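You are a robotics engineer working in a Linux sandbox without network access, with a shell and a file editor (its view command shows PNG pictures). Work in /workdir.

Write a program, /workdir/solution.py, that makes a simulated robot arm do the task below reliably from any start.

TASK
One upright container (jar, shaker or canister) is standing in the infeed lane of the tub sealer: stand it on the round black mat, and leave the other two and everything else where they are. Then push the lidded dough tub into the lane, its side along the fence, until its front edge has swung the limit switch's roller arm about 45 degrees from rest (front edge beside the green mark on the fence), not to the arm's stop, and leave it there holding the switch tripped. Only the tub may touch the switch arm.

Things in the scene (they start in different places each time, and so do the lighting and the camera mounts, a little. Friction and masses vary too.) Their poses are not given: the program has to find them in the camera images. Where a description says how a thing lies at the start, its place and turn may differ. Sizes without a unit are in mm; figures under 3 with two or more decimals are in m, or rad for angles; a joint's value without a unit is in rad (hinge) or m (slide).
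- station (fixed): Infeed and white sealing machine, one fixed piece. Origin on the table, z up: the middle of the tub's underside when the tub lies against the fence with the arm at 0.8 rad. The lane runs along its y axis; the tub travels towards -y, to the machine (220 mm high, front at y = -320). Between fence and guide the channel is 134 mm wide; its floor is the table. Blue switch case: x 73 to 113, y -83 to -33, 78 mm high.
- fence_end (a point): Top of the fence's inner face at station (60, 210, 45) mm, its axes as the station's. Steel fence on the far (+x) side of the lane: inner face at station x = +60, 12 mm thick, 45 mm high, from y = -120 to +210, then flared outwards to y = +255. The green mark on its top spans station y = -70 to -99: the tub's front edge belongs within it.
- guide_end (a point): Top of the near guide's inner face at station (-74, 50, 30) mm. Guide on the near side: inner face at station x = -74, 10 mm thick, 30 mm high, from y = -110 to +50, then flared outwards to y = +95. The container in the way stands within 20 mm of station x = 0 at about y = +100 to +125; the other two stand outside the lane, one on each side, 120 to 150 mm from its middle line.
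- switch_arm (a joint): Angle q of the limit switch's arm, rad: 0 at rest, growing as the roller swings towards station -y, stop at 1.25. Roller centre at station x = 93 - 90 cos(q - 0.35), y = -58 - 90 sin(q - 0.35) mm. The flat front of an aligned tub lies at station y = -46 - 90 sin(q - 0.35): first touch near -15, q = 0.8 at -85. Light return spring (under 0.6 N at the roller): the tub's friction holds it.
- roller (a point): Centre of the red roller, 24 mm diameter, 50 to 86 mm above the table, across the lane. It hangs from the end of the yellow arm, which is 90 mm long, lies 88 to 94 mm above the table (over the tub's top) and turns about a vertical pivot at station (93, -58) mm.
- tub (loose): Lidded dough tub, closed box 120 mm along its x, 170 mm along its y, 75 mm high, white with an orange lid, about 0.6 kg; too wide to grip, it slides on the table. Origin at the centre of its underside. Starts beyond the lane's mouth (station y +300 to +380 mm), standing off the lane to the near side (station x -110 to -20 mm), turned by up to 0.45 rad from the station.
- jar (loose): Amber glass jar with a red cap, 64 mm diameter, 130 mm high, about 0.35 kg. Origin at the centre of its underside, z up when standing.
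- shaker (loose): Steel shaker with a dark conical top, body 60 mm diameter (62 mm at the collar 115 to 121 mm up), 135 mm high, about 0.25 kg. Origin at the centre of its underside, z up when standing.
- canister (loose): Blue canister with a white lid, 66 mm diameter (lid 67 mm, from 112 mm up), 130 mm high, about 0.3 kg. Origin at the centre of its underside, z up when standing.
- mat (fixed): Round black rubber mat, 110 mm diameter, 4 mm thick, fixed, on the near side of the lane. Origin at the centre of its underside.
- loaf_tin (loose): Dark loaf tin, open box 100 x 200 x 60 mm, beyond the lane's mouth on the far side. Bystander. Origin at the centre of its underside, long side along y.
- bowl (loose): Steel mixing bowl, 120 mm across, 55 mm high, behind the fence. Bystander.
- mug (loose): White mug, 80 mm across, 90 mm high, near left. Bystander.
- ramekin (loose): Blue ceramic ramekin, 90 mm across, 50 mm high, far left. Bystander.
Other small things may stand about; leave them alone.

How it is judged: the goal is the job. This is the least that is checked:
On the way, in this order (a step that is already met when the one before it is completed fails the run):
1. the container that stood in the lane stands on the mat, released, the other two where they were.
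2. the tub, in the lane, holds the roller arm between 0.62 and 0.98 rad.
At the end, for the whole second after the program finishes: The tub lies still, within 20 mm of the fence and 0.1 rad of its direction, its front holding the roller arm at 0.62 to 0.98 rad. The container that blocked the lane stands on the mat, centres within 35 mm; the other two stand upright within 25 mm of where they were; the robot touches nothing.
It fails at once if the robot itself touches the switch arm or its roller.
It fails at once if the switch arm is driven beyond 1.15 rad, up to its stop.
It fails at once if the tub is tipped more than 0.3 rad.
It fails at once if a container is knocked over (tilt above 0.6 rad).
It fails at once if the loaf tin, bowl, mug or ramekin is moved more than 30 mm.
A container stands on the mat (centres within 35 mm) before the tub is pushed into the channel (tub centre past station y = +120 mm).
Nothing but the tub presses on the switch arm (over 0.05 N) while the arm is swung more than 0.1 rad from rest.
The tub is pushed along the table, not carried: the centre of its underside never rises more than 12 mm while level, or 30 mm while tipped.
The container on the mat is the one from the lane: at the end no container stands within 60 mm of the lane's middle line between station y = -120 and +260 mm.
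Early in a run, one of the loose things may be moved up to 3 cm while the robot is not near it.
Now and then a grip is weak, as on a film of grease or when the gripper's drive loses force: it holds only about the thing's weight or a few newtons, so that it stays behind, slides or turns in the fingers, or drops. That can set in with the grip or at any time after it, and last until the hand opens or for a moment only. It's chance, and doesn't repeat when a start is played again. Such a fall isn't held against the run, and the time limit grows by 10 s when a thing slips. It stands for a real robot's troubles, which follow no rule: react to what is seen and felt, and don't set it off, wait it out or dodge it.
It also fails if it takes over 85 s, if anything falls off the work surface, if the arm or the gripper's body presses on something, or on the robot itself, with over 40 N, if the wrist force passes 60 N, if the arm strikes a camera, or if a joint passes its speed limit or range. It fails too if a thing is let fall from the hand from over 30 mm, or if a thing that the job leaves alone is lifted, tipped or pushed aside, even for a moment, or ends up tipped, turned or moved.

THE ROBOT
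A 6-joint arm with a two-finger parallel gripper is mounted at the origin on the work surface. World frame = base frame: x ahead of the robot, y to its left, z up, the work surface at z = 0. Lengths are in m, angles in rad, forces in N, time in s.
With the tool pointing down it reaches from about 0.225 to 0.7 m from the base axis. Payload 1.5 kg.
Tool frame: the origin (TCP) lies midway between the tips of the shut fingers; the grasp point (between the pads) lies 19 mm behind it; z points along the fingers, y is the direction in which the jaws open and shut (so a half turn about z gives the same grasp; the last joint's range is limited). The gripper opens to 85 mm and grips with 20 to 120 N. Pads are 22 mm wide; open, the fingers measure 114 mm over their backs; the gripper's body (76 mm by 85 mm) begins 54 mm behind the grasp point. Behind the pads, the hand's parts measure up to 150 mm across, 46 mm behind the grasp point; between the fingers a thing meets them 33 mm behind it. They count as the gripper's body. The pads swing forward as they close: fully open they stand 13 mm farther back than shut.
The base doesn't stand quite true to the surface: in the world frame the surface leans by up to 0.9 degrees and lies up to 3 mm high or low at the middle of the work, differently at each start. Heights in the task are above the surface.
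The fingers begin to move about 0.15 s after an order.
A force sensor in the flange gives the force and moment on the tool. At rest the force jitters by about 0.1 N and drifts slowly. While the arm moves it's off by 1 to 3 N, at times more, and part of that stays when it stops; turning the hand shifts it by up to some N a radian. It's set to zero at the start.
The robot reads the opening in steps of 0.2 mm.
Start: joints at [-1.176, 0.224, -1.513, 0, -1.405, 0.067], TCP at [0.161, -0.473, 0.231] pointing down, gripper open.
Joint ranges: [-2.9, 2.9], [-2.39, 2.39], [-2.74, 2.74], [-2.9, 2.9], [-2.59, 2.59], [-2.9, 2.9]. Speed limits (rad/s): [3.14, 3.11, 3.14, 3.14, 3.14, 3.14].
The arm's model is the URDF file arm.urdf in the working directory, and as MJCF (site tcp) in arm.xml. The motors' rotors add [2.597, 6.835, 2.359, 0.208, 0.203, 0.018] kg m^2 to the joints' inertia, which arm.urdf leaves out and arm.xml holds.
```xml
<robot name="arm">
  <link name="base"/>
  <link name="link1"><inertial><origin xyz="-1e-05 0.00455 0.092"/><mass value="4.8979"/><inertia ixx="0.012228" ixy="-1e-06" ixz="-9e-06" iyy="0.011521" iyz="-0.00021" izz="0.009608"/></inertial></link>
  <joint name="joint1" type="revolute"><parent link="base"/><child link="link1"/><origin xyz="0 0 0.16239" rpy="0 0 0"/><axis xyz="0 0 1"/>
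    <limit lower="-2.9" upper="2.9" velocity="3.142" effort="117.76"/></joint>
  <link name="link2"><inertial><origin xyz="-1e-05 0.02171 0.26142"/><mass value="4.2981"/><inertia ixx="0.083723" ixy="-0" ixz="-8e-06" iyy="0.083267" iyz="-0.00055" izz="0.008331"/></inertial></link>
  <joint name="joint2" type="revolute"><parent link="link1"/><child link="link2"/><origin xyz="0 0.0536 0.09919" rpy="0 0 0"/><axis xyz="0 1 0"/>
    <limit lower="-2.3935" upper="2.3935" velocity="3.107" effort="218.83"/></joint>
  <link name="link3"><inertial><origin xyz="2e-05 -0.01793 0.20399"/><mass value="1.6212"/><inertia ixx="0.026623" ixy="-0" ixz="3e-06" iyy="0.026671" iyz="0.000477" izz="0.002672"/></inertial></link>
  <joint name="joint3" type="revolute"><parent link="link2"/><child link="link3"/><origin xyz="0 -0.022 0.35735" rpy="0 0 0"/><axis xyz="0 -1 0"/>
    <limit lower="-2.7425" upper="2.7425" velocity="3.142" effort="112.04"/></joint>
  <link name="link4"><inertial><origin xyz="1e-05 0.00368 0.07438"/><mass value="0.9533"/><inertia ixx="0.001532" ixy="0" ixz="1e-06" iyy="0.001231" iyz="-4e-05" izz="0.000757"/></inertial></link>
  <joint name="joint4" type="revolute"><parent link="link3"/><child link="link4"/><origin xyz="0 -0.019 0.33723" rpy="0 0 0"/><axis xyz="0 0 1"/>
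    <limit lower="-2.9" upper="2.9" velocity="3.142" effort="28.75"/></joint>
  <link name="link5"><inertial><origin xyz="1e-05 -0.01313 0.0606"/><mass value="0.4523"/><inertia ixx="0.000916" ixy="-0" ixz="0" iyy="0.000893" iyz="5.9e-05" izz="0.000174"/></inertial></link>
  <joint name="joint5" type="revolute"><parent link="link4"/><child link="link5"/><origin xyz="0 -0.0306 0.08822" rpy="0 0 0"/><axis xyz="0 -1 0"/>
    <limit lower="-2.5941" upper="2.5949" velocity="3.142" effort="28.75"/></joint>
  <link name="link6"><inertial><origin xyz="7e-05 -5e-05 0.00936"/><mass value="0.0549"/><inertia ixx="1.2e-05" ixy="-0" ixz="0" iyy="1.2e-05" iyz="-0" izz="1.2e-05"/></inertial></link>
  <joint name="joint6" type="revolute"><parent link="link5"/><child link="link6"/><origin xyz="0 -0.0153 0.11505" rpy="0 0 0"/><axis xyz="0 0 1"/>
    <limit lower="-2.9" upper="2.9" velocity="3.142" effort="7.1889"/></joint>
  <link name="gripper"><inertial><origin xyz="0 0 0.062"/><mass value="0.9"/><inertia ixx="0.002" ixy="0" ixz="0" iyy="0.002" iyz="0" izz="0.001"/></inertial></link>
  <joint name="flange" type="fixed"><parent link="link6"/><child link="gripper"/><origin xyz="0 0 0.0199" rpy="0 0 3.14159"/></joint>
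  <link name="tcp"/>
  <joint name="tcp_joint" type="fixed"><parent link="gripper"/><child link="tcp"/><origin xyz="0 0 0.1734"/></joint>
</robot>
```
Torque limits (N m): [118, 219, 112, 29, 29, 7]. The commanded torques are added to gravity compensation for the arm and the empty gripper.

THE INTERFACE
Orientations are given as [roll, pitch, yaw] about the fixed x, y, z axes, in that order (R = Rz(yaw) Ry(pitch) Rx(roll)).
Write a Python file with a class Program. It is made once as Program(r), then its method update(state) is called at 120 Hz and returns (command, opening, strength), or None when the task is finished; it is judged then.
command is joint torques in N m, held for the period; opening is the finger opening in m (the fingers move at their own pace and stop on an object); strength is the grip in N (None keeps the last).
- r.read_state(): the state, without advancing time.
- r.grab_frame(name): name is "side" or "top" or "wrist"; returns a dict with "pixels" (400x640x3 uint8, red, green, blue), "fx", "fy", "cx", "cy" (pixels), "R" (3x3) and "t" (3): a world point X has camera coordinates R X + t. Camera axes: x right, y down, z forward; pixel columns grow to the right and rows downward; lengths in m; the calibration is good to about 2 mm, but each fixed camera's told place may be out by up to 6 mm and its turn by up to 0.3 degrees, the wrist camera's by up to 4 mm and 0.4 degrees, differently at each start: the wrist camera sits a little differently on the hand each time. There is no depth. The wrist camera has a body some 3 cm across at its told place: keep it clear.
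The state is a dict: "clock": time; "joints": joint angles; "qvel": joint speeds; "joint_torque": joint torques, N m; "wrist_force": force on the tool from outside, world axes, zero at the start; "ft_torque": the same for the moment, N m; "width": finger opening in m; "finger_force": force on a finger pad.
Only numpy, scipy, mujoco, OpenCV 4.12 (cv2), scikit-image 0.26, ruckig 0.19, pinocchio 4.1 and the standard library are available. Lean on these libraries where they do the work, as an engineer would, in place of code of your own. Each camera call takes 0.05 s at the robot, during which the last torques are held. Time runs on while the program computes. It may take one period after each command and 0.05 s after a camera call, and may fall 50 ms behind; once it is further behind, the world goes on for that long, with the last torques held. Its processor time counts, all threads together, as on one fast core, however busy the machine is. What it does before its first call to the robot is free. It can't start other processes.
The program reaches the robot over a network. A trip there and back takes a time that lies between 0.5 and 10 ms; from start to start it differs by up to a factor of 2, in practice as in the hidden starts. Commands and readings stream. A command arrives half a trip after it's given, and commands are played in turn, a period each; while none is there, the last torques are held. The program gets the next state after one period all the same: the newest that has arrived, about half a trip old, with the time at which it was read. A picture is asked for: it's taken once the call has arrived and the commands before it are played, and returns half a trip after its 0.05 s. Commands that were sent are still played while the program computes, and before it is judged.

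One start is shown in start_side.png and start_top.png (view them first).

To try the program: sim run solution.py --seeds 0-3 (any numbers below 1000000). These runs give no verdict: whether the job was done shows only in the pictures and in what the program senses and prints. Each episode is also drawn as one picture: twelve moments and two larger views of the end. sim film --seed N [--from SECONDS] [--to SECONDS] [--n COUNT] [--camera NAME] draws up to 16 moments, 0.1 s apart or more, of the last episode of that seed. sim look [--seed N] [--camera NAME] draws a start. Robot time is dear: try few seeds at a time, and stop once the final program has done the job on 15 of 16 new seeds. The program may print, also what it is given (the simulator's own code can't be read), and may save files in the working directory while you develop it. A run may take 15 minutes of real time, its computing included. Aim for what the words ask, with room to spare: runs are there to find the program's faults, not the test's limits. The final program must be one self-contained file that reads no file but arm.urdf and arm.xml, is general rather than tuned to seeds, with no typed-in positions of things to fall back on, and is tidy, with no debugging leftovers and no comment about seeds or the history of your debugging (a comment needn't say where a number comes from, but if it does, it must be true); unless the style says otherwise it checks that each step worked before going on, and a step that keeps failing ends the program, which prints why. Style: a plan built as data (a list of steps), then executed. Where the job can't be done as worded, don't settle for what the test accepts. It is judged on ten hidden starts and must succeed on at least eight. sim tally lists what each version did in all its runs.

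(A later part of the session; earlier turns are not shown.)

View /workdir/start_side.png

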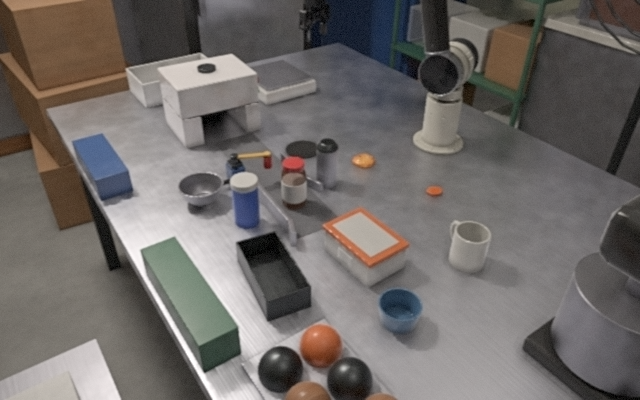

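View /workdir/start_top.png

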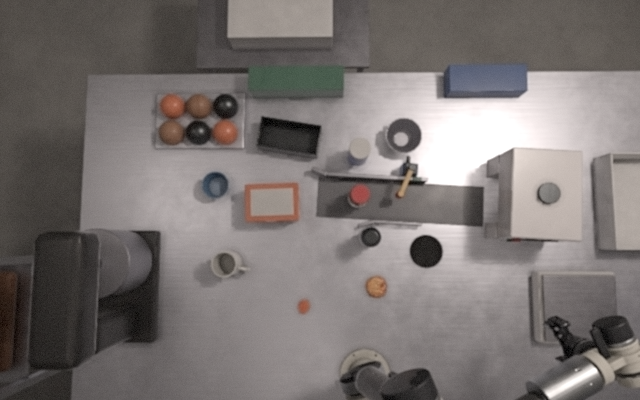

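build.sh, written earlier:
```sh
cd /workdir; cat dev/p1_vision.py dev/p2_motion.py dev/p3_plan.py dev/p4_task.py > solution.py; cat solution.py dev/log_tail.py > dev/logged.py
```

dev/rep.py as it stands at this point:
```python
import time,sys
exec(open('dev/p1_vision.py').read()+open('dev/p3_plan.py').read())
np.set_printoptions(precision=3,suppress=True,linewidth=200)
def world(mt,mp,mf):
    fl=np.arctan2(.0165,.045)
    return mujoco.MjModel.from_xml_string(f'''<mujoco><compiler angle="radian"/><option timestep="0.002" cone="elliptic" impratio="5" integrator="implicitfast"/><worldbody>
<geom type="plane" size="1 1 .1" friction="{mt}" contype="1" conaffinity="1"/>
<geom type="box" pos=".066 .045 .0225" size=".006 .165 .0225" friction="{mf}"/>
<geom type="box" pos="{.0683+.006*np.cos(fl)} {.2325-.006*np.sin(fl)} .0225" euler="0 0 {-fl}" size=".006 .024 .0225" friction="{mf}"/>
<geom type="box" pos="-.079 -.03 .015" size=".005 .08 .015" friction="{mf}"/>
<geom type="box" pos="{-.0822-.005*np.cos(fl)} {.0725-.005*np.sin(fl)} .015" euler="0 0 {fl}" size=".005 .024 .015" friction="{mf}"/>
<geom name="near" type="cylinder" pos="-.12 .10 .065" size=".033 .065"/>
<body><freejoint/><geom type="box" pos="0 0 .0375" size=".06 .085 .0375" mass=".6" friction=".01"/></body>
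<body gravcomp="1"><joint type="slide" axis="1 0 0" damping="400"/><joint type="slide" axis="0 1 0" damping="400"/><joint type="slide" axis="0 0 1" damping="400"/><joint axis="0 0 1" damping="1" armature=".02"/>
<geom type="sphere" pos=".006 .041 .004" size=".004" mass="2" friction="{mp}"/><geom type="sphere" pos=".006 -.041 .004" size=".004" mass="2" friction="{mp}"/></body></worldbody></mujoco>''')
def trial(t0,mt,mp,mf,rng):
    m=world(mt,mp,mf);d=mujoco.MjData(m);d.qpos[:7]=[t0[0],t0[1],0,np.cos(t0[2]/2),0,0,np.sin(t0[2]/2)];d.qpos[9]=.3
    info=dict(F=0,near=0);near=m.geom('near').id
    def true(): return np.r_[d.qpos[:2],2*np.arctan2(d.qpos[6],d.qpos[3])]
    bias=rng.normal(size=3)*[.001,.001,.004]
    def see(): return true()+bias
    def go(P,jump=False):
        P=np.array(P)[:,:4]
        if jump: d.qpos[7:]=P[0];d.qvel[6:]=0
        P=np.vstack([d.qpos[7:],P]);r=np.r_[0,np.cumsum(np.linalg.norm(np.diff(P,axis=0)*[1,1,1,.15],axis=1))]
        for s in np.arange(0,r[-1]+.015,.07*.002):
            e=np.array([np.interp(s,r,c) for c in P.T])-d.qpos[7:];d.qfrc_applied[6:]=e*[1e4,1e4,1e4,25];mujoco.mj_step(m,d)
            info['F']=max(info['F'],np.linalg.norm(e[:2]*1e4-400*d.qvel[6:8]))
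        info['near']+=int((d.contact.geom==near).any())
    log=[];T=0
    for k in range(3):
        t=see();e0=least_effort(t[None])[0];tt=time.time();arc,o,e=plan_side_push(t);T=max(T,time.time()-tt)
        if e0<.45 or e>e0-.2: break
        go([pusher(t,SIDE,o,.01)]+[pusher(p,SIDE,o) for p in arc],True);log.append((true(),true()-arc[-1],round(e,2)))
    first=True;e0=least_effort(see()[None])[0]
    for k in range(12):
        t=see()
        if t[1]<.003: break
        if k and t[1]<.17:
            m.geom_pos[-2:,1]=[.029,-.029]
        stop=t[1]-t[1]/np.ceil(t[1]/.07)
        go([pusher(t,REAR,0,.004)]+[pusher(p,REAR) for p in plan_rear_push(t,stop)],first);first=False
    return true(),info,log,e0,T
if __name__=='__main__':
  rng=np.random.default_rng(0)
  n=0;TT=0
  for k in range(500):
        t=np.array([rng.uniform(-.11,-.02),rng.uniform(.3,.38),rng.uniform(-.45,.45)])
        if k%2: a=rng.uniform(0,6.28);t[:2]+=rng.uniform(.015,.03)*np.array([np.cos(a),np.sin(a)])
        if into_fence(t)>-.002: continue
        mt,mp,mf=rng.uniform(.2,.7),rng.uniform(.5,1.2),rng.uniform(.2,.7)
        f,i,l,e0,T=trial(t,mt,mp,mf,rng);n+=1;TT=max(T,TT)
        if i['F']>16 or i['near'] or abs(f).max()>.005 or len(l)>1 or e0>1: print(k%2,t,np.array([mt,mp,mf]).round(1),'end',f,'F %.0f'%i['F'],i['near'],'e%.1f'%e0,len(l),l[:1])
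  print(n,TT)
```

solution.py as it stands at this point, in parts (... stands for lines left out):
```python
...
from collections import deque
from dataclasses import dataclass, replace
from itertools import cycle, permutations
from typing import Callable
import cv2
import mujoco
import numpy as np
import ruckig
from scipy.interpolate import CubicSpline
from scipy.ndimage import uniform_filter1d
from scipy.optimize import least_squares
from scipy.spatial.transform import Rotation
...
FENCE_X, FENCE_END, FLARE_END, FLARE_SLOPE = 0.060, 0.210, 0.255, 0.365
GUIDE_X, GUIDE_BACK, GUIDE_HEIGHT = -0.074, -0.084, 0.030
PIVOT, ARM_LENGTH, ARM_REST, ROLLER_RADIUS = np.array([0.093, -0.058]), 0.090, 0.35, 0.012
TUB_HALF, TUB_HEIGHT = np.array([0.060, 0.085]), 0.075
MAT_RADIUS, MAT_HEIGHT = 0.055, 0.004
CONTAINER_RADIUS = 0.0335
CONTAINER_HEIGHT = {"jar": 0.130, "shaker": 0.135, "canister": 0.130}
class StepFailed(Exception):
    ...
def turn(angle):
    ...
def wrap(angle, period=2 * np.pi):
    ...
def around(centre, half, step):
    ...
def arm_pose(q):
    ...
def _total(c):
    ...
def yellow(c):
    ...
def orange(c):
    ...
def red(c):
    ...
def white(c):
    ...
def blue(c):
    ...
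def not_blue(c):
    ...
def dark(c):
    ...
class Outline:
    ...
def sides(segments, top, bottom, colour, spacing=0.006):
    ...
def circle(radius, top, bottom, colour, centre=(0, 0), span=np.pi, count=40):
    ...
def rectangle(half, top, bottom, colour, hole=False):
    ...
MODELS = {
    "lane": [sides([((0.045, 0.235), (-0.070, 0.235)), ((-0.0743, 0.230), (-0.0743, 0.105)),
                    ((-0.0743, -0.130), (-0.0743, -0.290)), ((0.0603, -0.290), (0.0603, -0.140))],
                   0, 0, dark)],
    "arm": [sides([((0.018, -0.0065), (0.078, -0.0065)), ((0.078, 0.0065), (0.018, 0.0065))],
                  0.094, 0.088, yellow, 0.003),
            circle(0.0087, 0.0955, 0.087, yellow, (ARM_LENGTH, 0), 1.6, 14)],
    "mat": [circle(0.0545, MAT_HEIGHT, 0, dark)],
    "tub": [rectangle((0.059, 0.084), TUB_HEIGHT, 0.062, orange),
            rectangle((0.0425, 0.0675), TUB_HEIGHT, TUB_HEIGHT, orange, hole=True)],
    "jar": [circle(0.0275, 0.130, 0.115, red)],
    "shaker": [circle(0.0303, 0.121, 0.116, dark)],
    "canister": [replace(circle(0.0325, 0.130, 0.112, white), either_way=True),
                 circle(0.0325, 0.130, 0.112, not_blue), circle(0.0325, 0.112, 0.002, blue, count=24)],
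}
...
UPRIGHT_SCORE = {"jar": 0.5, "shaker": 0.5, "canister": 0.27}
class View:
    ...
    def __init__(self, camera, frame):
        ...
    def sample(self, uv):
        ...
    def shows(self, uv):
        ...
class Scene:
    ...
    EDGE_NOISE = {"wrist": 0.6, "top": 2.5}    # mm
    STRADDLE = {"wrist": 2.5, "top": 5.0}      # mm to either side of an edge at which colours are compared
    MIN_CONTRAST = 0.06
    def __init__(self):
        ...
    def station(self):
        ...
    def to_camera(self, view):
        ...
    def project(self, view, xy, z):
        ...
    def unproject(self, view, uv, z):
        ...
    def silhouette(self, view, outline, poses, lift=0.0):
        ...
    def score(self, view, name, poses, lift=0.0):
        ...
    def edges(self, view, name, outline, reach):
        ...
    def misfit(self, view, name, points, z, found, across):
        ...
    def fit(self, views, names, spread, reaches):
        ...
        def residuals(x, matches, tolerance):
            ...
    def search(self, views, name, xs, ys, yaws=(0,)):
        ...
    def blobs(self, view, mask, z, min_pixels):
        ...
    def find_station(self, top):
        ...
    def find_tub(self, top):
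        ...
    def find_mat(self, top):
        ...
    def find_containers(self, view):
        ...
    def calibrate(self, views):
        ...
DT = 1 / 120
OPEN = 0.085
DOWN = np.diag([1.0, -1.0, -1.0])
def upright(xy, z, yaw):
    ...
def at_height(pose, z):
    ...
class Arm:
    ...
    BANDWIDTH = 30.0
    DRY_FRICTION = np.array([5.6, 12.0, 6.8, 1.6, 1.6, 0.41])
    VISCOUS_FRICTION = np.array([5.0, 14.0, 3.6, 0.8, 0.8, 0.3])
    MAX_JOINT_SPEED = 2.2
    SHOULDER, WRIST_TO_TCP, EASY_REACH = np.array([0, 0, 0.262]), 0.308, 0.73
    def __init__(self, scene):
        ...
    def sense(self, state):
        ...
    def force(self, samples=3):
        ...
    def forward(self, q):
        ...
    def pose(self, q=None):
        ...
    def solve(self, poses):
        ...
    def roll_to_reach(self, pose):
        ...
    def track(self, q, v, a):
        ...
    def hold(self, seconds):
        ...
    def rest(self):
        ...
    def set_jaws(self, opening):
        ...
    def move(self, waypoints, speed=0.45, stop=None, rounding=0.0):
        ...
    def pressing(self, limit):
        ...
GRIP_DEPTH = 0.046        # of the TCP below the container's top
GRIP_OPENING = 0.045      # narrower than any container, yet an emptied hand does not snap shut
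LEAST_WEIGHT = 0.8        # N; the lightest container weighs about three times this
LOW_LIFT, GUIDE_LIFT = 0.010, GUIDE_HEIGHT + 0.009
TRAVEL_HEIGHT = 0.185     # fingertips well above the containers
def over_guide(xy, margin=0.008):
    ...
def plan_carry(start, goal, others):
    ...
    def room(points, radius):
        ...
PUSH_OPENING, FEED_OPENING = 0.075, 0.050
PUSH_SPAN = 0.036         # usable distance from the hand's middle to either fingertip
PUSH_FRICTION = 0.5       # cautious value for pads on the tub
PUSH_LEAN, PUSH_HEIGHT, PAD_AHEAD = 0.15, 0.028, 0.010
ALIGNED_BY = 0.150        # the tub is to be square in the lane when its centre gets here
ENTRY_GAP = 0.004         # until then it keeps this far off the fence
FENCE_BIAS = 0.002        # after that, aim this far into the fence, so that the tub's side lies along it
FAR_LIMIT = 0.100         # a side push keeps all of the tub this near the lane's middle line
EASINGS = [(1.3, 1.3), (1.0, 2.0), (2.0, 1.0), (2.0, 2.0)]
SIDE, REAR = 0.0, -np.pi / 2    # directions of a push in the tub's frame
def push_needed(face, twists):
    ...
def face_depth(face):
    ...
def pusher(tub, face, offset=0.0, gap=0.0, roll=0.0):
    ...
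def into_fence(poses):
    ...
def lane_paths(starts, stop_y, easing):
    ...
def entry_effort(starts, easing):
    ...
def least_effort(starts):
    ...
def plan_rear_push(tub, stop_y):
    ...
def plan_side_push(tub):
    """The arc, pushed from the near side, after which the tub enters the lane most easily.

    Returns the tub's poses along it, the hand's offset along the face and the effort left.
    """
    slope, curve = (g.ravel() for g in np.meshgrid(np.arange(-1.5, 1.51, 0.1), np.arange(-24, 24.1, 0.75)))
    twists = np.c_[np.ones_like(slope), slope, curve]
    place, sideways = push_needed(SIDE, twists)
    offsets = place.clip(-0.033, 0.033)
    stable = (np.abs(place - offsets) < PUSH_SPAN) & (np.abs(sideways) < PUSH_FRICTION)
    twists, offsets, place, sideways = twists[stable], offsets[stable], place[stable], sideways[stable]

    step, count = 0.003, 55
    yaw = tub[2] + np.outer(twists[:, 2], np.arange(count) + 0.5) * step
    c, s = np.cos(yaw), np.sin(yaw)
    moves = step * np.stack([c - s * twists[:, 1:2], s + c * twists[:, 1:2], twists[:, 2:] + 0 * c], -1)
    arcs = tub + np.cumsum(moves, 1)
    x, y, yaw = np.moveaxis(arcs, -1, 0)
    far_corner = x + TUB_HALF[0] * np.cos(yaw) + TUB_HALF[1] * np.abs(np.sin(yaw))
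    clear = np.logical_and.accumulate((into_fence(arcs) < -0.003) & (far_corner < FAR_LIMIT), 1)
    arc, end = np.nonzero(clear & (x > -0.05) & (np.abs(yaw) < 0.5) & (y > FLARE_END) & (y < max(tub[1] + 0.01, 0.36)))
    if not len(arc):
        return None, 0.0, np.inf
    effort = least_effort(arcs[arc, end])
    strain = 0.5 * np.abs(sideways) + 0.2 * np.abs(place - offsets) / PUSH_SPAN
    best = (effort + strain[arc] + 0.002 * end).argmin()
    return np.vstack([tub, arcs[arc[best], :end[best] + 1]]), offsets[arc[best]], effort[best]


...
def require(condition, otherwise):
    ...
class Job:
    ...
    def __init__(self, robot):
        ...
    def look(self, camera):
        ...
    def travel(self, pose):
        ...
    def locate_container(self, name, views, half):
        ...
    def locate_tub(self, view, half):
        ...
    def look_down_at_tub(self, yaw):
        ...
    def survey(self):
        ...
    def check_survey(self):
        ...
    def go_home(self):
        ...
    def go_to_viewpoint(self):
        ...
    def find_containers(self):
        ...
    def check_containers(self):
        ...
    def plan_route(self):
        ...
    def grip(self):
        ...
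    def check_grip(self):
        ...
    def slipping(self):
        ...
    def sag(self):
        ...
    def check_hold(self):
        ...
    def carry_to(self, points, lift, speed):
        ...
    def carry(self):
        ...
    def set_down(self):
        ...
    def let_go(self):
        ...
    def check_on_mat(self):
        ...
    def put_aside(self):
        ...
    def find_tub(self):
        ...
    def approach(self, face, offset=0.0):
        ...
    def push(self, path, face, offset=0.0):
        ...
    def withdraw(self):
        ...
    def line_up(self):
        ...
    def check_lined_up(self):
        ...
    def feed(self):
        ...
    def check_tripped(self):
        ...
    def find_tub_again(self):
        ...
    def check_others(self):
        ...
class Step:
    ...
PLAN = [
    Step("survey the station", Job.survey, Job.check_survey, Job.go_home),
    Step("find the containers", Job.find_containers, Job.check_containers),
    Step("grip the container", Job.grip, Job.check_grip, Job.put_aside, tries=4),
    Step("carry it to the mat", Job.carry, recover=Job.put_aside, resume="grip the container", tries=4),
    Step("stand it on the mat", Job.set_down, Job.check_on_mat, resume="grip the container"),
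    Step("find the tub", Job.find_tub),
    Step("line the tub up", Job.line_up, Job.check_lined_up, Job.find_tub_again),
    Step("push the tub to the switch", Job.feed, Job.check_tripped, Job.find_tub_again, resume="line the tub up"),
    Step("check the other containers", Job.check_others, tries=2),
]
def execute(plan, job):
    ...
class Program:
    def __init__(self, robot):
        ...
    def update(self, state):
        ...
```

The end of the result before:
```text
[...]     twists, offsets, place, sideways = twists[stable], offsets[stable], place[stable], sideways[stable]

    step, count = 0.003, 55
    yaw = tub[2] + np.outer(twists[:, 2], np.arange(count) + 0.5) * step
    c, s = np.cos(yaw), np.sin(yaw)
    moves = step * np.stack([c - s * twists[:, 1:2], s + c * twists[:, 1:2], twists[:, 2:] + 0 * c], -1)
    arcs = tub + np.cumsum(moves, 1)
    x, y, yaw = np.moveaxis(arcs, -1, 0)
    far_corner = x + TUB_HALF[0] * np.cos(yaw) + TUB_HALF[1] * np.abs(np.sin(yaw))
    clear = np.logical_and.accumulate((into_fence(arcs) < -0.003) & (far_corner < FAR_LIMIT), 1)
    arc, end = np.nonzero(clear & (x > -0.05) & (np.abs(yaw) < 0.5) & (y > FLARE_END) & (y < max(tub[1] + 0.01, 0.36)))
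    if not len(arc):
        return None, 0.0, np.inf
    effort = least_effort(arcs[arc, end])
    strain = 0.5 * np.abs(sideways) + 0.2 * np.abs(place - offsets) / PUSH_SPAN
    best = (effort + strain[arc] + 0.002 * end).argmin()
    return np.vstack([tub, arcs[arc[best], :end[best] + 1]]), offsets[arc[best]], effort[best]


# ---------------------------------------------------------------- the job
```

```bash
cd /workdir; python - <<'E'
exec(open('dev/ed.py').read())
sub('dev/p3_plan.py',("    moves = step * np.stack([c - s * twists[:, 1:2], s + c * twists[:, 1:2], twists[:, 2:] + 0 * c], -1)\n",
"    slope, curve = twists[:, 1:2], twists[:, 2:]\n    moves = step * np.stack(np.broadcast_arrays(c - s * slope, s + c * slope, curve), -1)\n"))
E
sh dev/build.sh; sim run solution.py --seeds 1000-1007 | grep -v "done:\|printed\|drawn"
```

```text
seed 1000: ran (42.62 s, 0.68 s of it while the program computed)
  peaks (forces smoothed over 0.04 s; joint_speed as a share of its limit): {'wrist_N': 11.96, 'joint_speed': 0.68}
    the canister stands 1 mm from the middle of the mat
    switch arm at 0.79 rad; tub -0.1 mm off the fence, turned 0.003 rad, front edge at y = -84 mm
    the jar stands 0 mm from where it was
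    the shaker stands 0 mm from where it was
seed 1001: ran (42.51 s, 0.5 s of it while the program computed)
  peaks (forces smoothed over 0.04 s; joint_speed as a share of its limit): {'wrist_N': 21.79, 'joint_speed': 0.68}
    the shaker stands 1 mm from the middle of the mat
    switch arm at 0.80 rad; tub 0.1 mm off the fence, turned 0.003 rad, front edge at y = -85 mm
    the jar stands 0 mm from where it was
    the canister stands 0 mm from where it was
seed 1002: ran (51.78 s, 0.8 s of it while the program computed)
  peaks (forces smoothed over 0.04 s; joint_speed as a share of its limit): {'wrist_N': 14.86, 'joint_speed': 0.68}
    13.4 s: failed: carry it to the mat: the canister has slipped or met something
    the canister stands 1 mm from the middle of the mat
    switch arm at 0.79 rad; tub 0.1 mm off the fence, turned 0.001 rad, front edge at y = -84 mm
    the jar stands 0 mm from where it was
    the shaker stands 0 mm from where it was
seed 1003: ran (43.93 s, 0.61 s of it while the program computed)
  peaks (forces smoothed over 0.04 s; joint_speed as a share of its limit): {'wrist_N': 28.38, 'joint_speed': 0.68}
    the jar stands 2 mm from the middle of the mat
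    switch arm at 0.79 rad; tub 0.2 mm off the fence, turned 0.001 rad, front edge at y = -84 mm
    the shaker stands 0 mm from where it was
    the canister stands 0 mm from where it was
seed 1004: ran (44.18 s, 0.91 s of it while the program computed)
  peaks (forces smoothed over 0.04 s; joint_speed as a share of its limit): {'wrist_N': 22.58, 'joint_speed': 0.68}
    the shaker stands 1 mm from the middle of the mat
    switch arm at 0.79 rad; tub 0.2 mm off the fence, turned 0.004 rad, front edge at y = -85 mm
    the jar stands 0 mm from where it was
    the canister stands 0 mm from where it was
seed 1005: ran (43.88 s, 0.63 s of it while the program computed)
  peaks (forces smoothed over 0.04 s; joint_speed as a share of its limit): {'wrist_N': 21.56, 'joint_speed': 0.68}
    the shaker stands 1 mm from the middle of the mat
    switch arm at 0.80 rad; tub 0.1 mm off the fence, turned 0.001 rad, front edge at y = -85 mm
    the jar stands 0 mm from where it was
    the canister stands 0 mm from where it was
seed 1006: ran (42.17 s, 0.82 s of it while the program computed)
  peaks (forces smoothed over 0.04 s; joint_speed as a share of its limit): {'wrist_N': 15.61, 'joint_speed': 0.68}
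    the shaker stands 2 mm from the middle of the mat
    switch arm at 0.79 rad; tub 0.3 mm off the fence, turned 0.002 rad, front edge at y = -85 mm
    the jar stands 0 mm from where it was
    the canister stands 0 mm from where it was
seed 1007: ran (44.13 s, 0.68 s of it while the program computed)
  peaks (forces smoothed over 0.04 s; joint_speed as a share of its limit): {'wrist_N': 27.12, 'joint_speed': 0.68}
    the jar stands 3 mm from the middle of the mat
    switch arm at 0.80 rad; tub 0.1 mm off the fence, turned 0.002 rad, front edge at y = -85 mm
    the shaker stands 0 mm from where it was
    the canister stands 0 mm from where it was
8 run
```

```bash
cd /workdir; sim run solution.py --seeds 1008-1015 | grep -v "done:\|printed\|drawn"; sim tally solution.py; python - <<'E'
import cv2,glob,numpy as np
I=[]
for s in range(1000,1016):
    im=cv2.imread(glob.glob(f'pics/film_*_{s}.png')[0]);a=cv2.resize(im[:225,:300],(400,300));b=cv2.resize(im[450:675,900:],(400,300));I.append(np.hstack([a[50:250,40:340],b[50:250,40:340]]))
I+=[0*I[0]]*2
cv2.imwrite('pics/v.png',np.vstack([np.hstack(I[i:i+3]) for i in range(0,18,3)]))
E
```

View /workdir/pics/v.png

```text
seed 1008: ran (44.1 s, 0.8 s of it while the program computed)
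  peaks (forces smoothed over 0.04 s; joint_speed as a share of its limit): {'wrist_N': 26.54, 'joint_speed': 0.68}
    the jar stands 3 mm from the middle of the mat
    switch arm at 0.80 rad; tub 0.3 mm off the fence, turned 0.002 rad, front edge at y = -86 mm
    the shaker stands 0 mm from where it was
    the canister stands 0 mm from where it was
seed 1009: ran (43.08 s, 0.77 s of it while the program computed)
  peaks (forces smoothed over 0.04 s; joint_speed as a share of its limit): {'wrist_N': 29.49, 'joint_speed': 0.68}
    the jar stands 3 mm from the middle of the mat
    switch arm at 0.79 rad; tub 0.2 mm off the fence, turned 0.003 rad, front edge at y = -84 mm
    the shaker stands 0 mm from where it was
    the canister stands 0 mm from where it was
seed 1010: ran (43.49 s, 0.66 s of it while the program computed)
  peaks (forces smoothed over 0.04 s; joint_speed as a share of its limit): {'wrist_N': 12.58, 'joint_speed': 0.68}
    the canister stands 2 mm from the middle of the mat
    switch arm at 0.80 rad; tub 0.1 mm off the fence, turned 0.003 rad, front edge at y = -85 mm
    the jar stands 0 mm from where it was
    the shaker stands 0 mm from where it was
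seed 1011: ran (45.07 s, 0.9 s of it while the program computed)
  peaks (forces smoothed over 0.04 s; joint_speed as a share of its limit): {'wrist_N': 21.16, 'joint_speed': 0.68}
    the shaker stands 1 mm from the middle of the mat
    switch arm at 0.80 rad; tub 0.0 mm off the fence, turned 0.001 rad, front edge at y = -85 mm
    the jar stands 0 mm from where it was
    the canister stands 0 mm from where it was
seed 1012: ran (43.23 s, 0.54 s of it while the program computed)
  peaks (forces smoothed over 0.04 s; joint_speed as a share of its limit): {'wrist_N': 28.09, 'joint_speed': 0.68}
    the jar stands 4 mm from the middle of the mat
    switch arm at 0.79 rad; tub 0.2 mm off the fence, turned 0.001 rad, front edge at y = -85 mm
    the shaker stands 0 mm from where it was
    the canister stands 0 mm from where it was
seed 1013: ran (44.13 s, 0.59 s of it while the program computed)
  peaks (forces smoothed over 0.04 s; joint_speed as a share of its limit): {'wrist_N': 12.71, 'joint_speed': 0.68}
    the canister stands 2 mm from the middle of the mat
    switch arm at 0.79 rad; tub -0.1 mm off the fence, turned 0.003 rad, front edge at y = -84 mm
    the jar stands 0 mm from where it was
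    the shaker stands 0 mm from where it was
seed 1014: ran (42.48 s, 0.64 s of it while the program computed)
  peaks (forces smoothed over 0.04 s; joint_speed as a share of its limit): {'wrist_N': 12.03, 'joint_speed': 0.68}
    the canister stands 2 mm from the middle of the mat
    switch arm at 0.80 rad; tub 0.1 mm off the fence, turned 0.002 rad, front edge at y = -85 mm
    the jar stands 0 mm from where it was
    the shaker stands 0 mm from where it was
seed 1015: ran (44.28 s, 0.74 s of it while the program computed)
  peaks (forces smoothed over 0.04 s; joint_speed as a share of its limit): {'wrist_N': 15.38, 'joint_speed': 0.68}
    the shaker stands 3 mm from the middle of the mat
    switch arm at 0.79 rad; tub 0.3 mm off the fence, turned 0.001 rad, front edge at y = -85 mm
    the jar stands 0 mm from where it was
    the canister stands 0 mm from where it was
8 run
versions 1-1: 8 runs
version 2, dev/survey.py: 1 runs, on seeds 0; peak wrist force 0 N, highest fall 0 mm, largest shift of a thing to be left alone 0 mm
version 3, dev/survey.py: 1 runs, on seeds 0; peak wrist force 1 N, highest fall 0 mm, largest shift of a thing to be left alone 0 mm
version 4, dev/survey.py: 4 runs, on seeds 1,4,8-9; peak wrist force 3 N, highest fall 0 mm, largest shift of a thing to be left alone 0 mm
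version 5, dev/logged.py: 1 runs, on seeds 0; peak wrist force 20 N, highest fall 0 mm, largest shift of a thing to be left alone 0 mm
version 6, dev/logged.py: 1 runs, on seeds 0; peak wrist force 15 N, highest fall 0 mm, largest shift of a thing to be left alone 0 mm
version 7, dev/logged.py: 6 runs, on seeds 1-6; peak wrist force 34 N, highest fall 0 mm, largest shift of a thing to be left alone 0 mm
version 8, dev/logged.py: 6 runs, on seeds 3,7-11; peak wrist force 32 N, highest fall 0 mm, largest shift of a thing to be left alone 0 mm
version 9, dev/inj4.py: 1 runs, on seeds 4; peak wrist force 12 N, highest fall 4 mm, largest shift of a thing to be left alone 0 mm
version 10, dev/inj6.py: 1 runs, on seeds 6; peak wrist force 24 N, highest fall 23 mm, largest shift of a thing to be left alone 0 mm
version 11, solution.py: 8 runs, on seeds 100-107; peak wrist force 29 N, highest fall 0 mm, largest shift of a thing to be left alone 0 mm
version 12, solution.py: 4 runs, on seeds 102,208,239,245; peak wrist force 25 N, highest fall 0 mm, largest shift of a thing to be left alone 0 mm
version 13, solution.py as it stands: 16 runs, on seeds 1000-1015; peak wrist force 30 N, highest fall 0 mm, largest shift of a thing to be left alone 0 mm
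```

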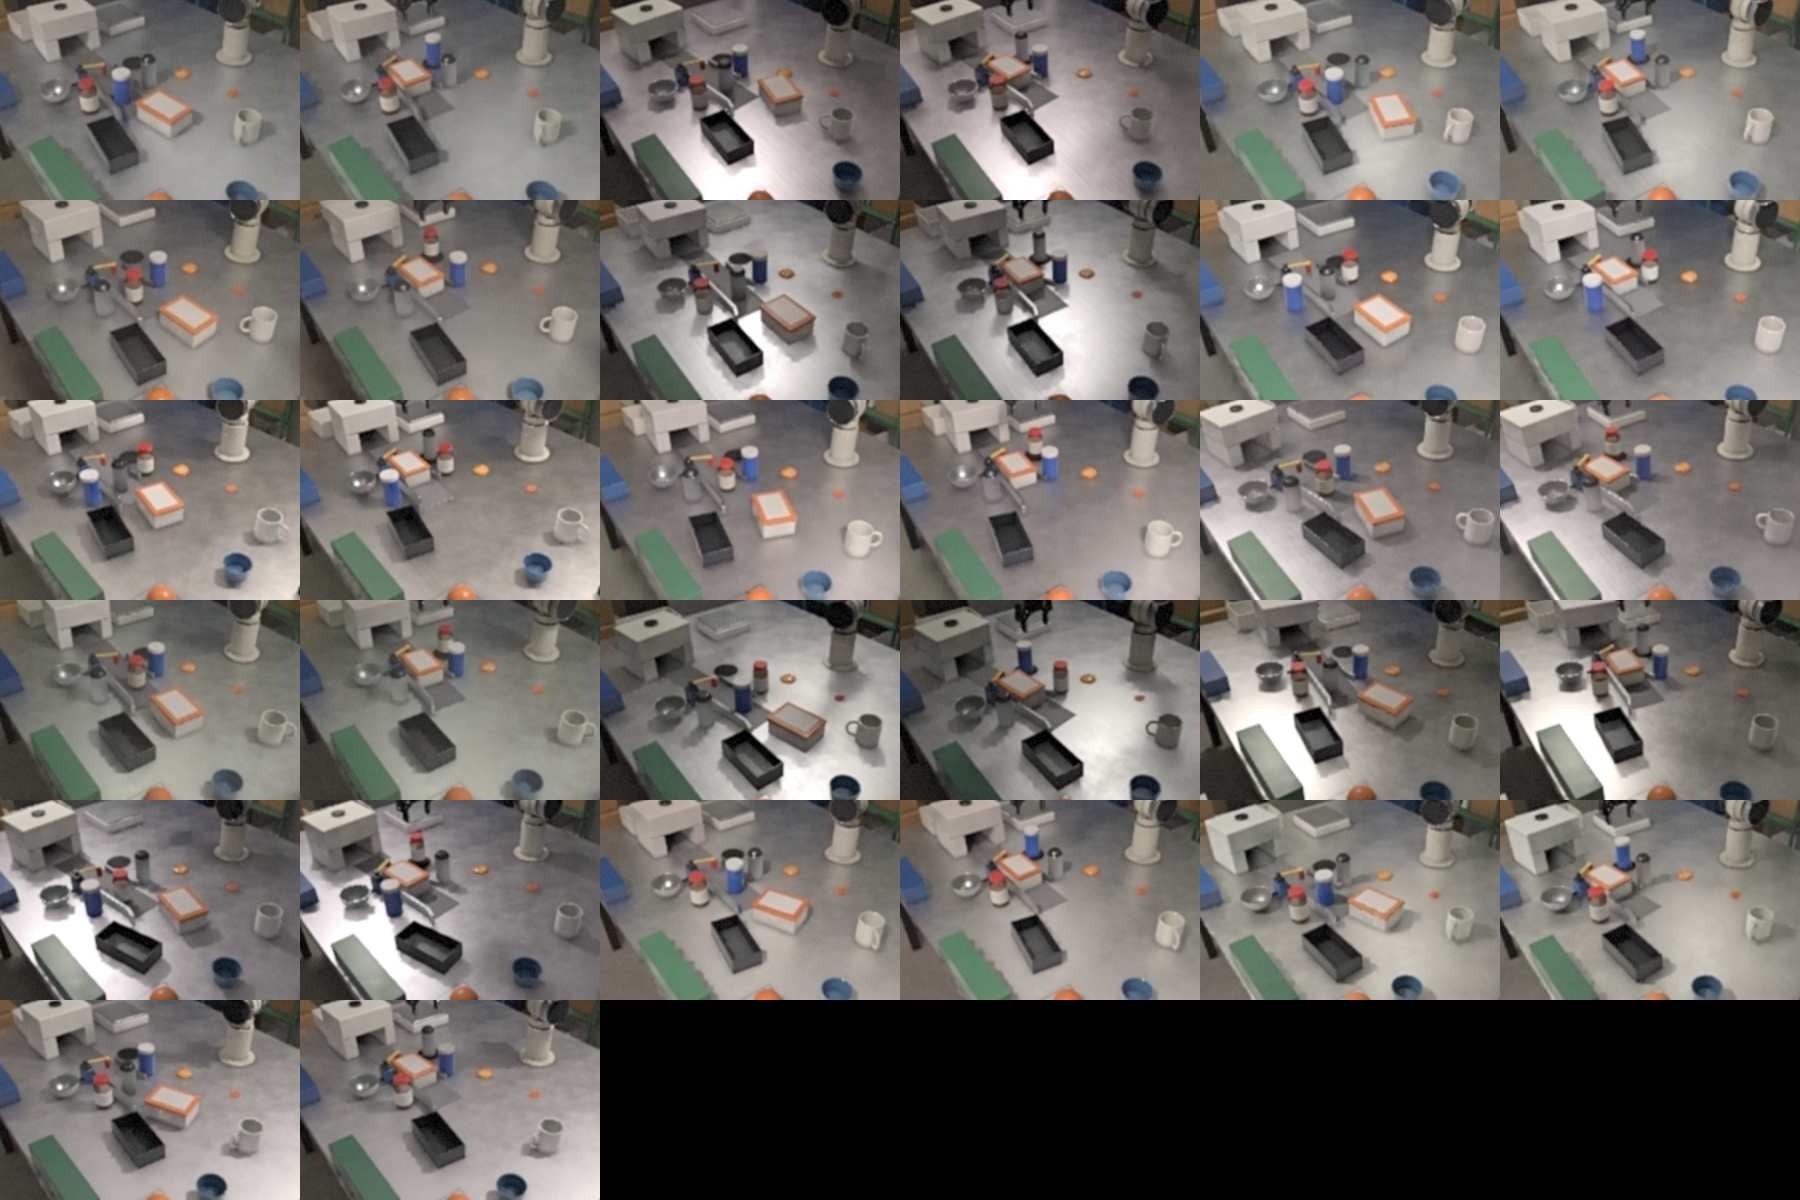

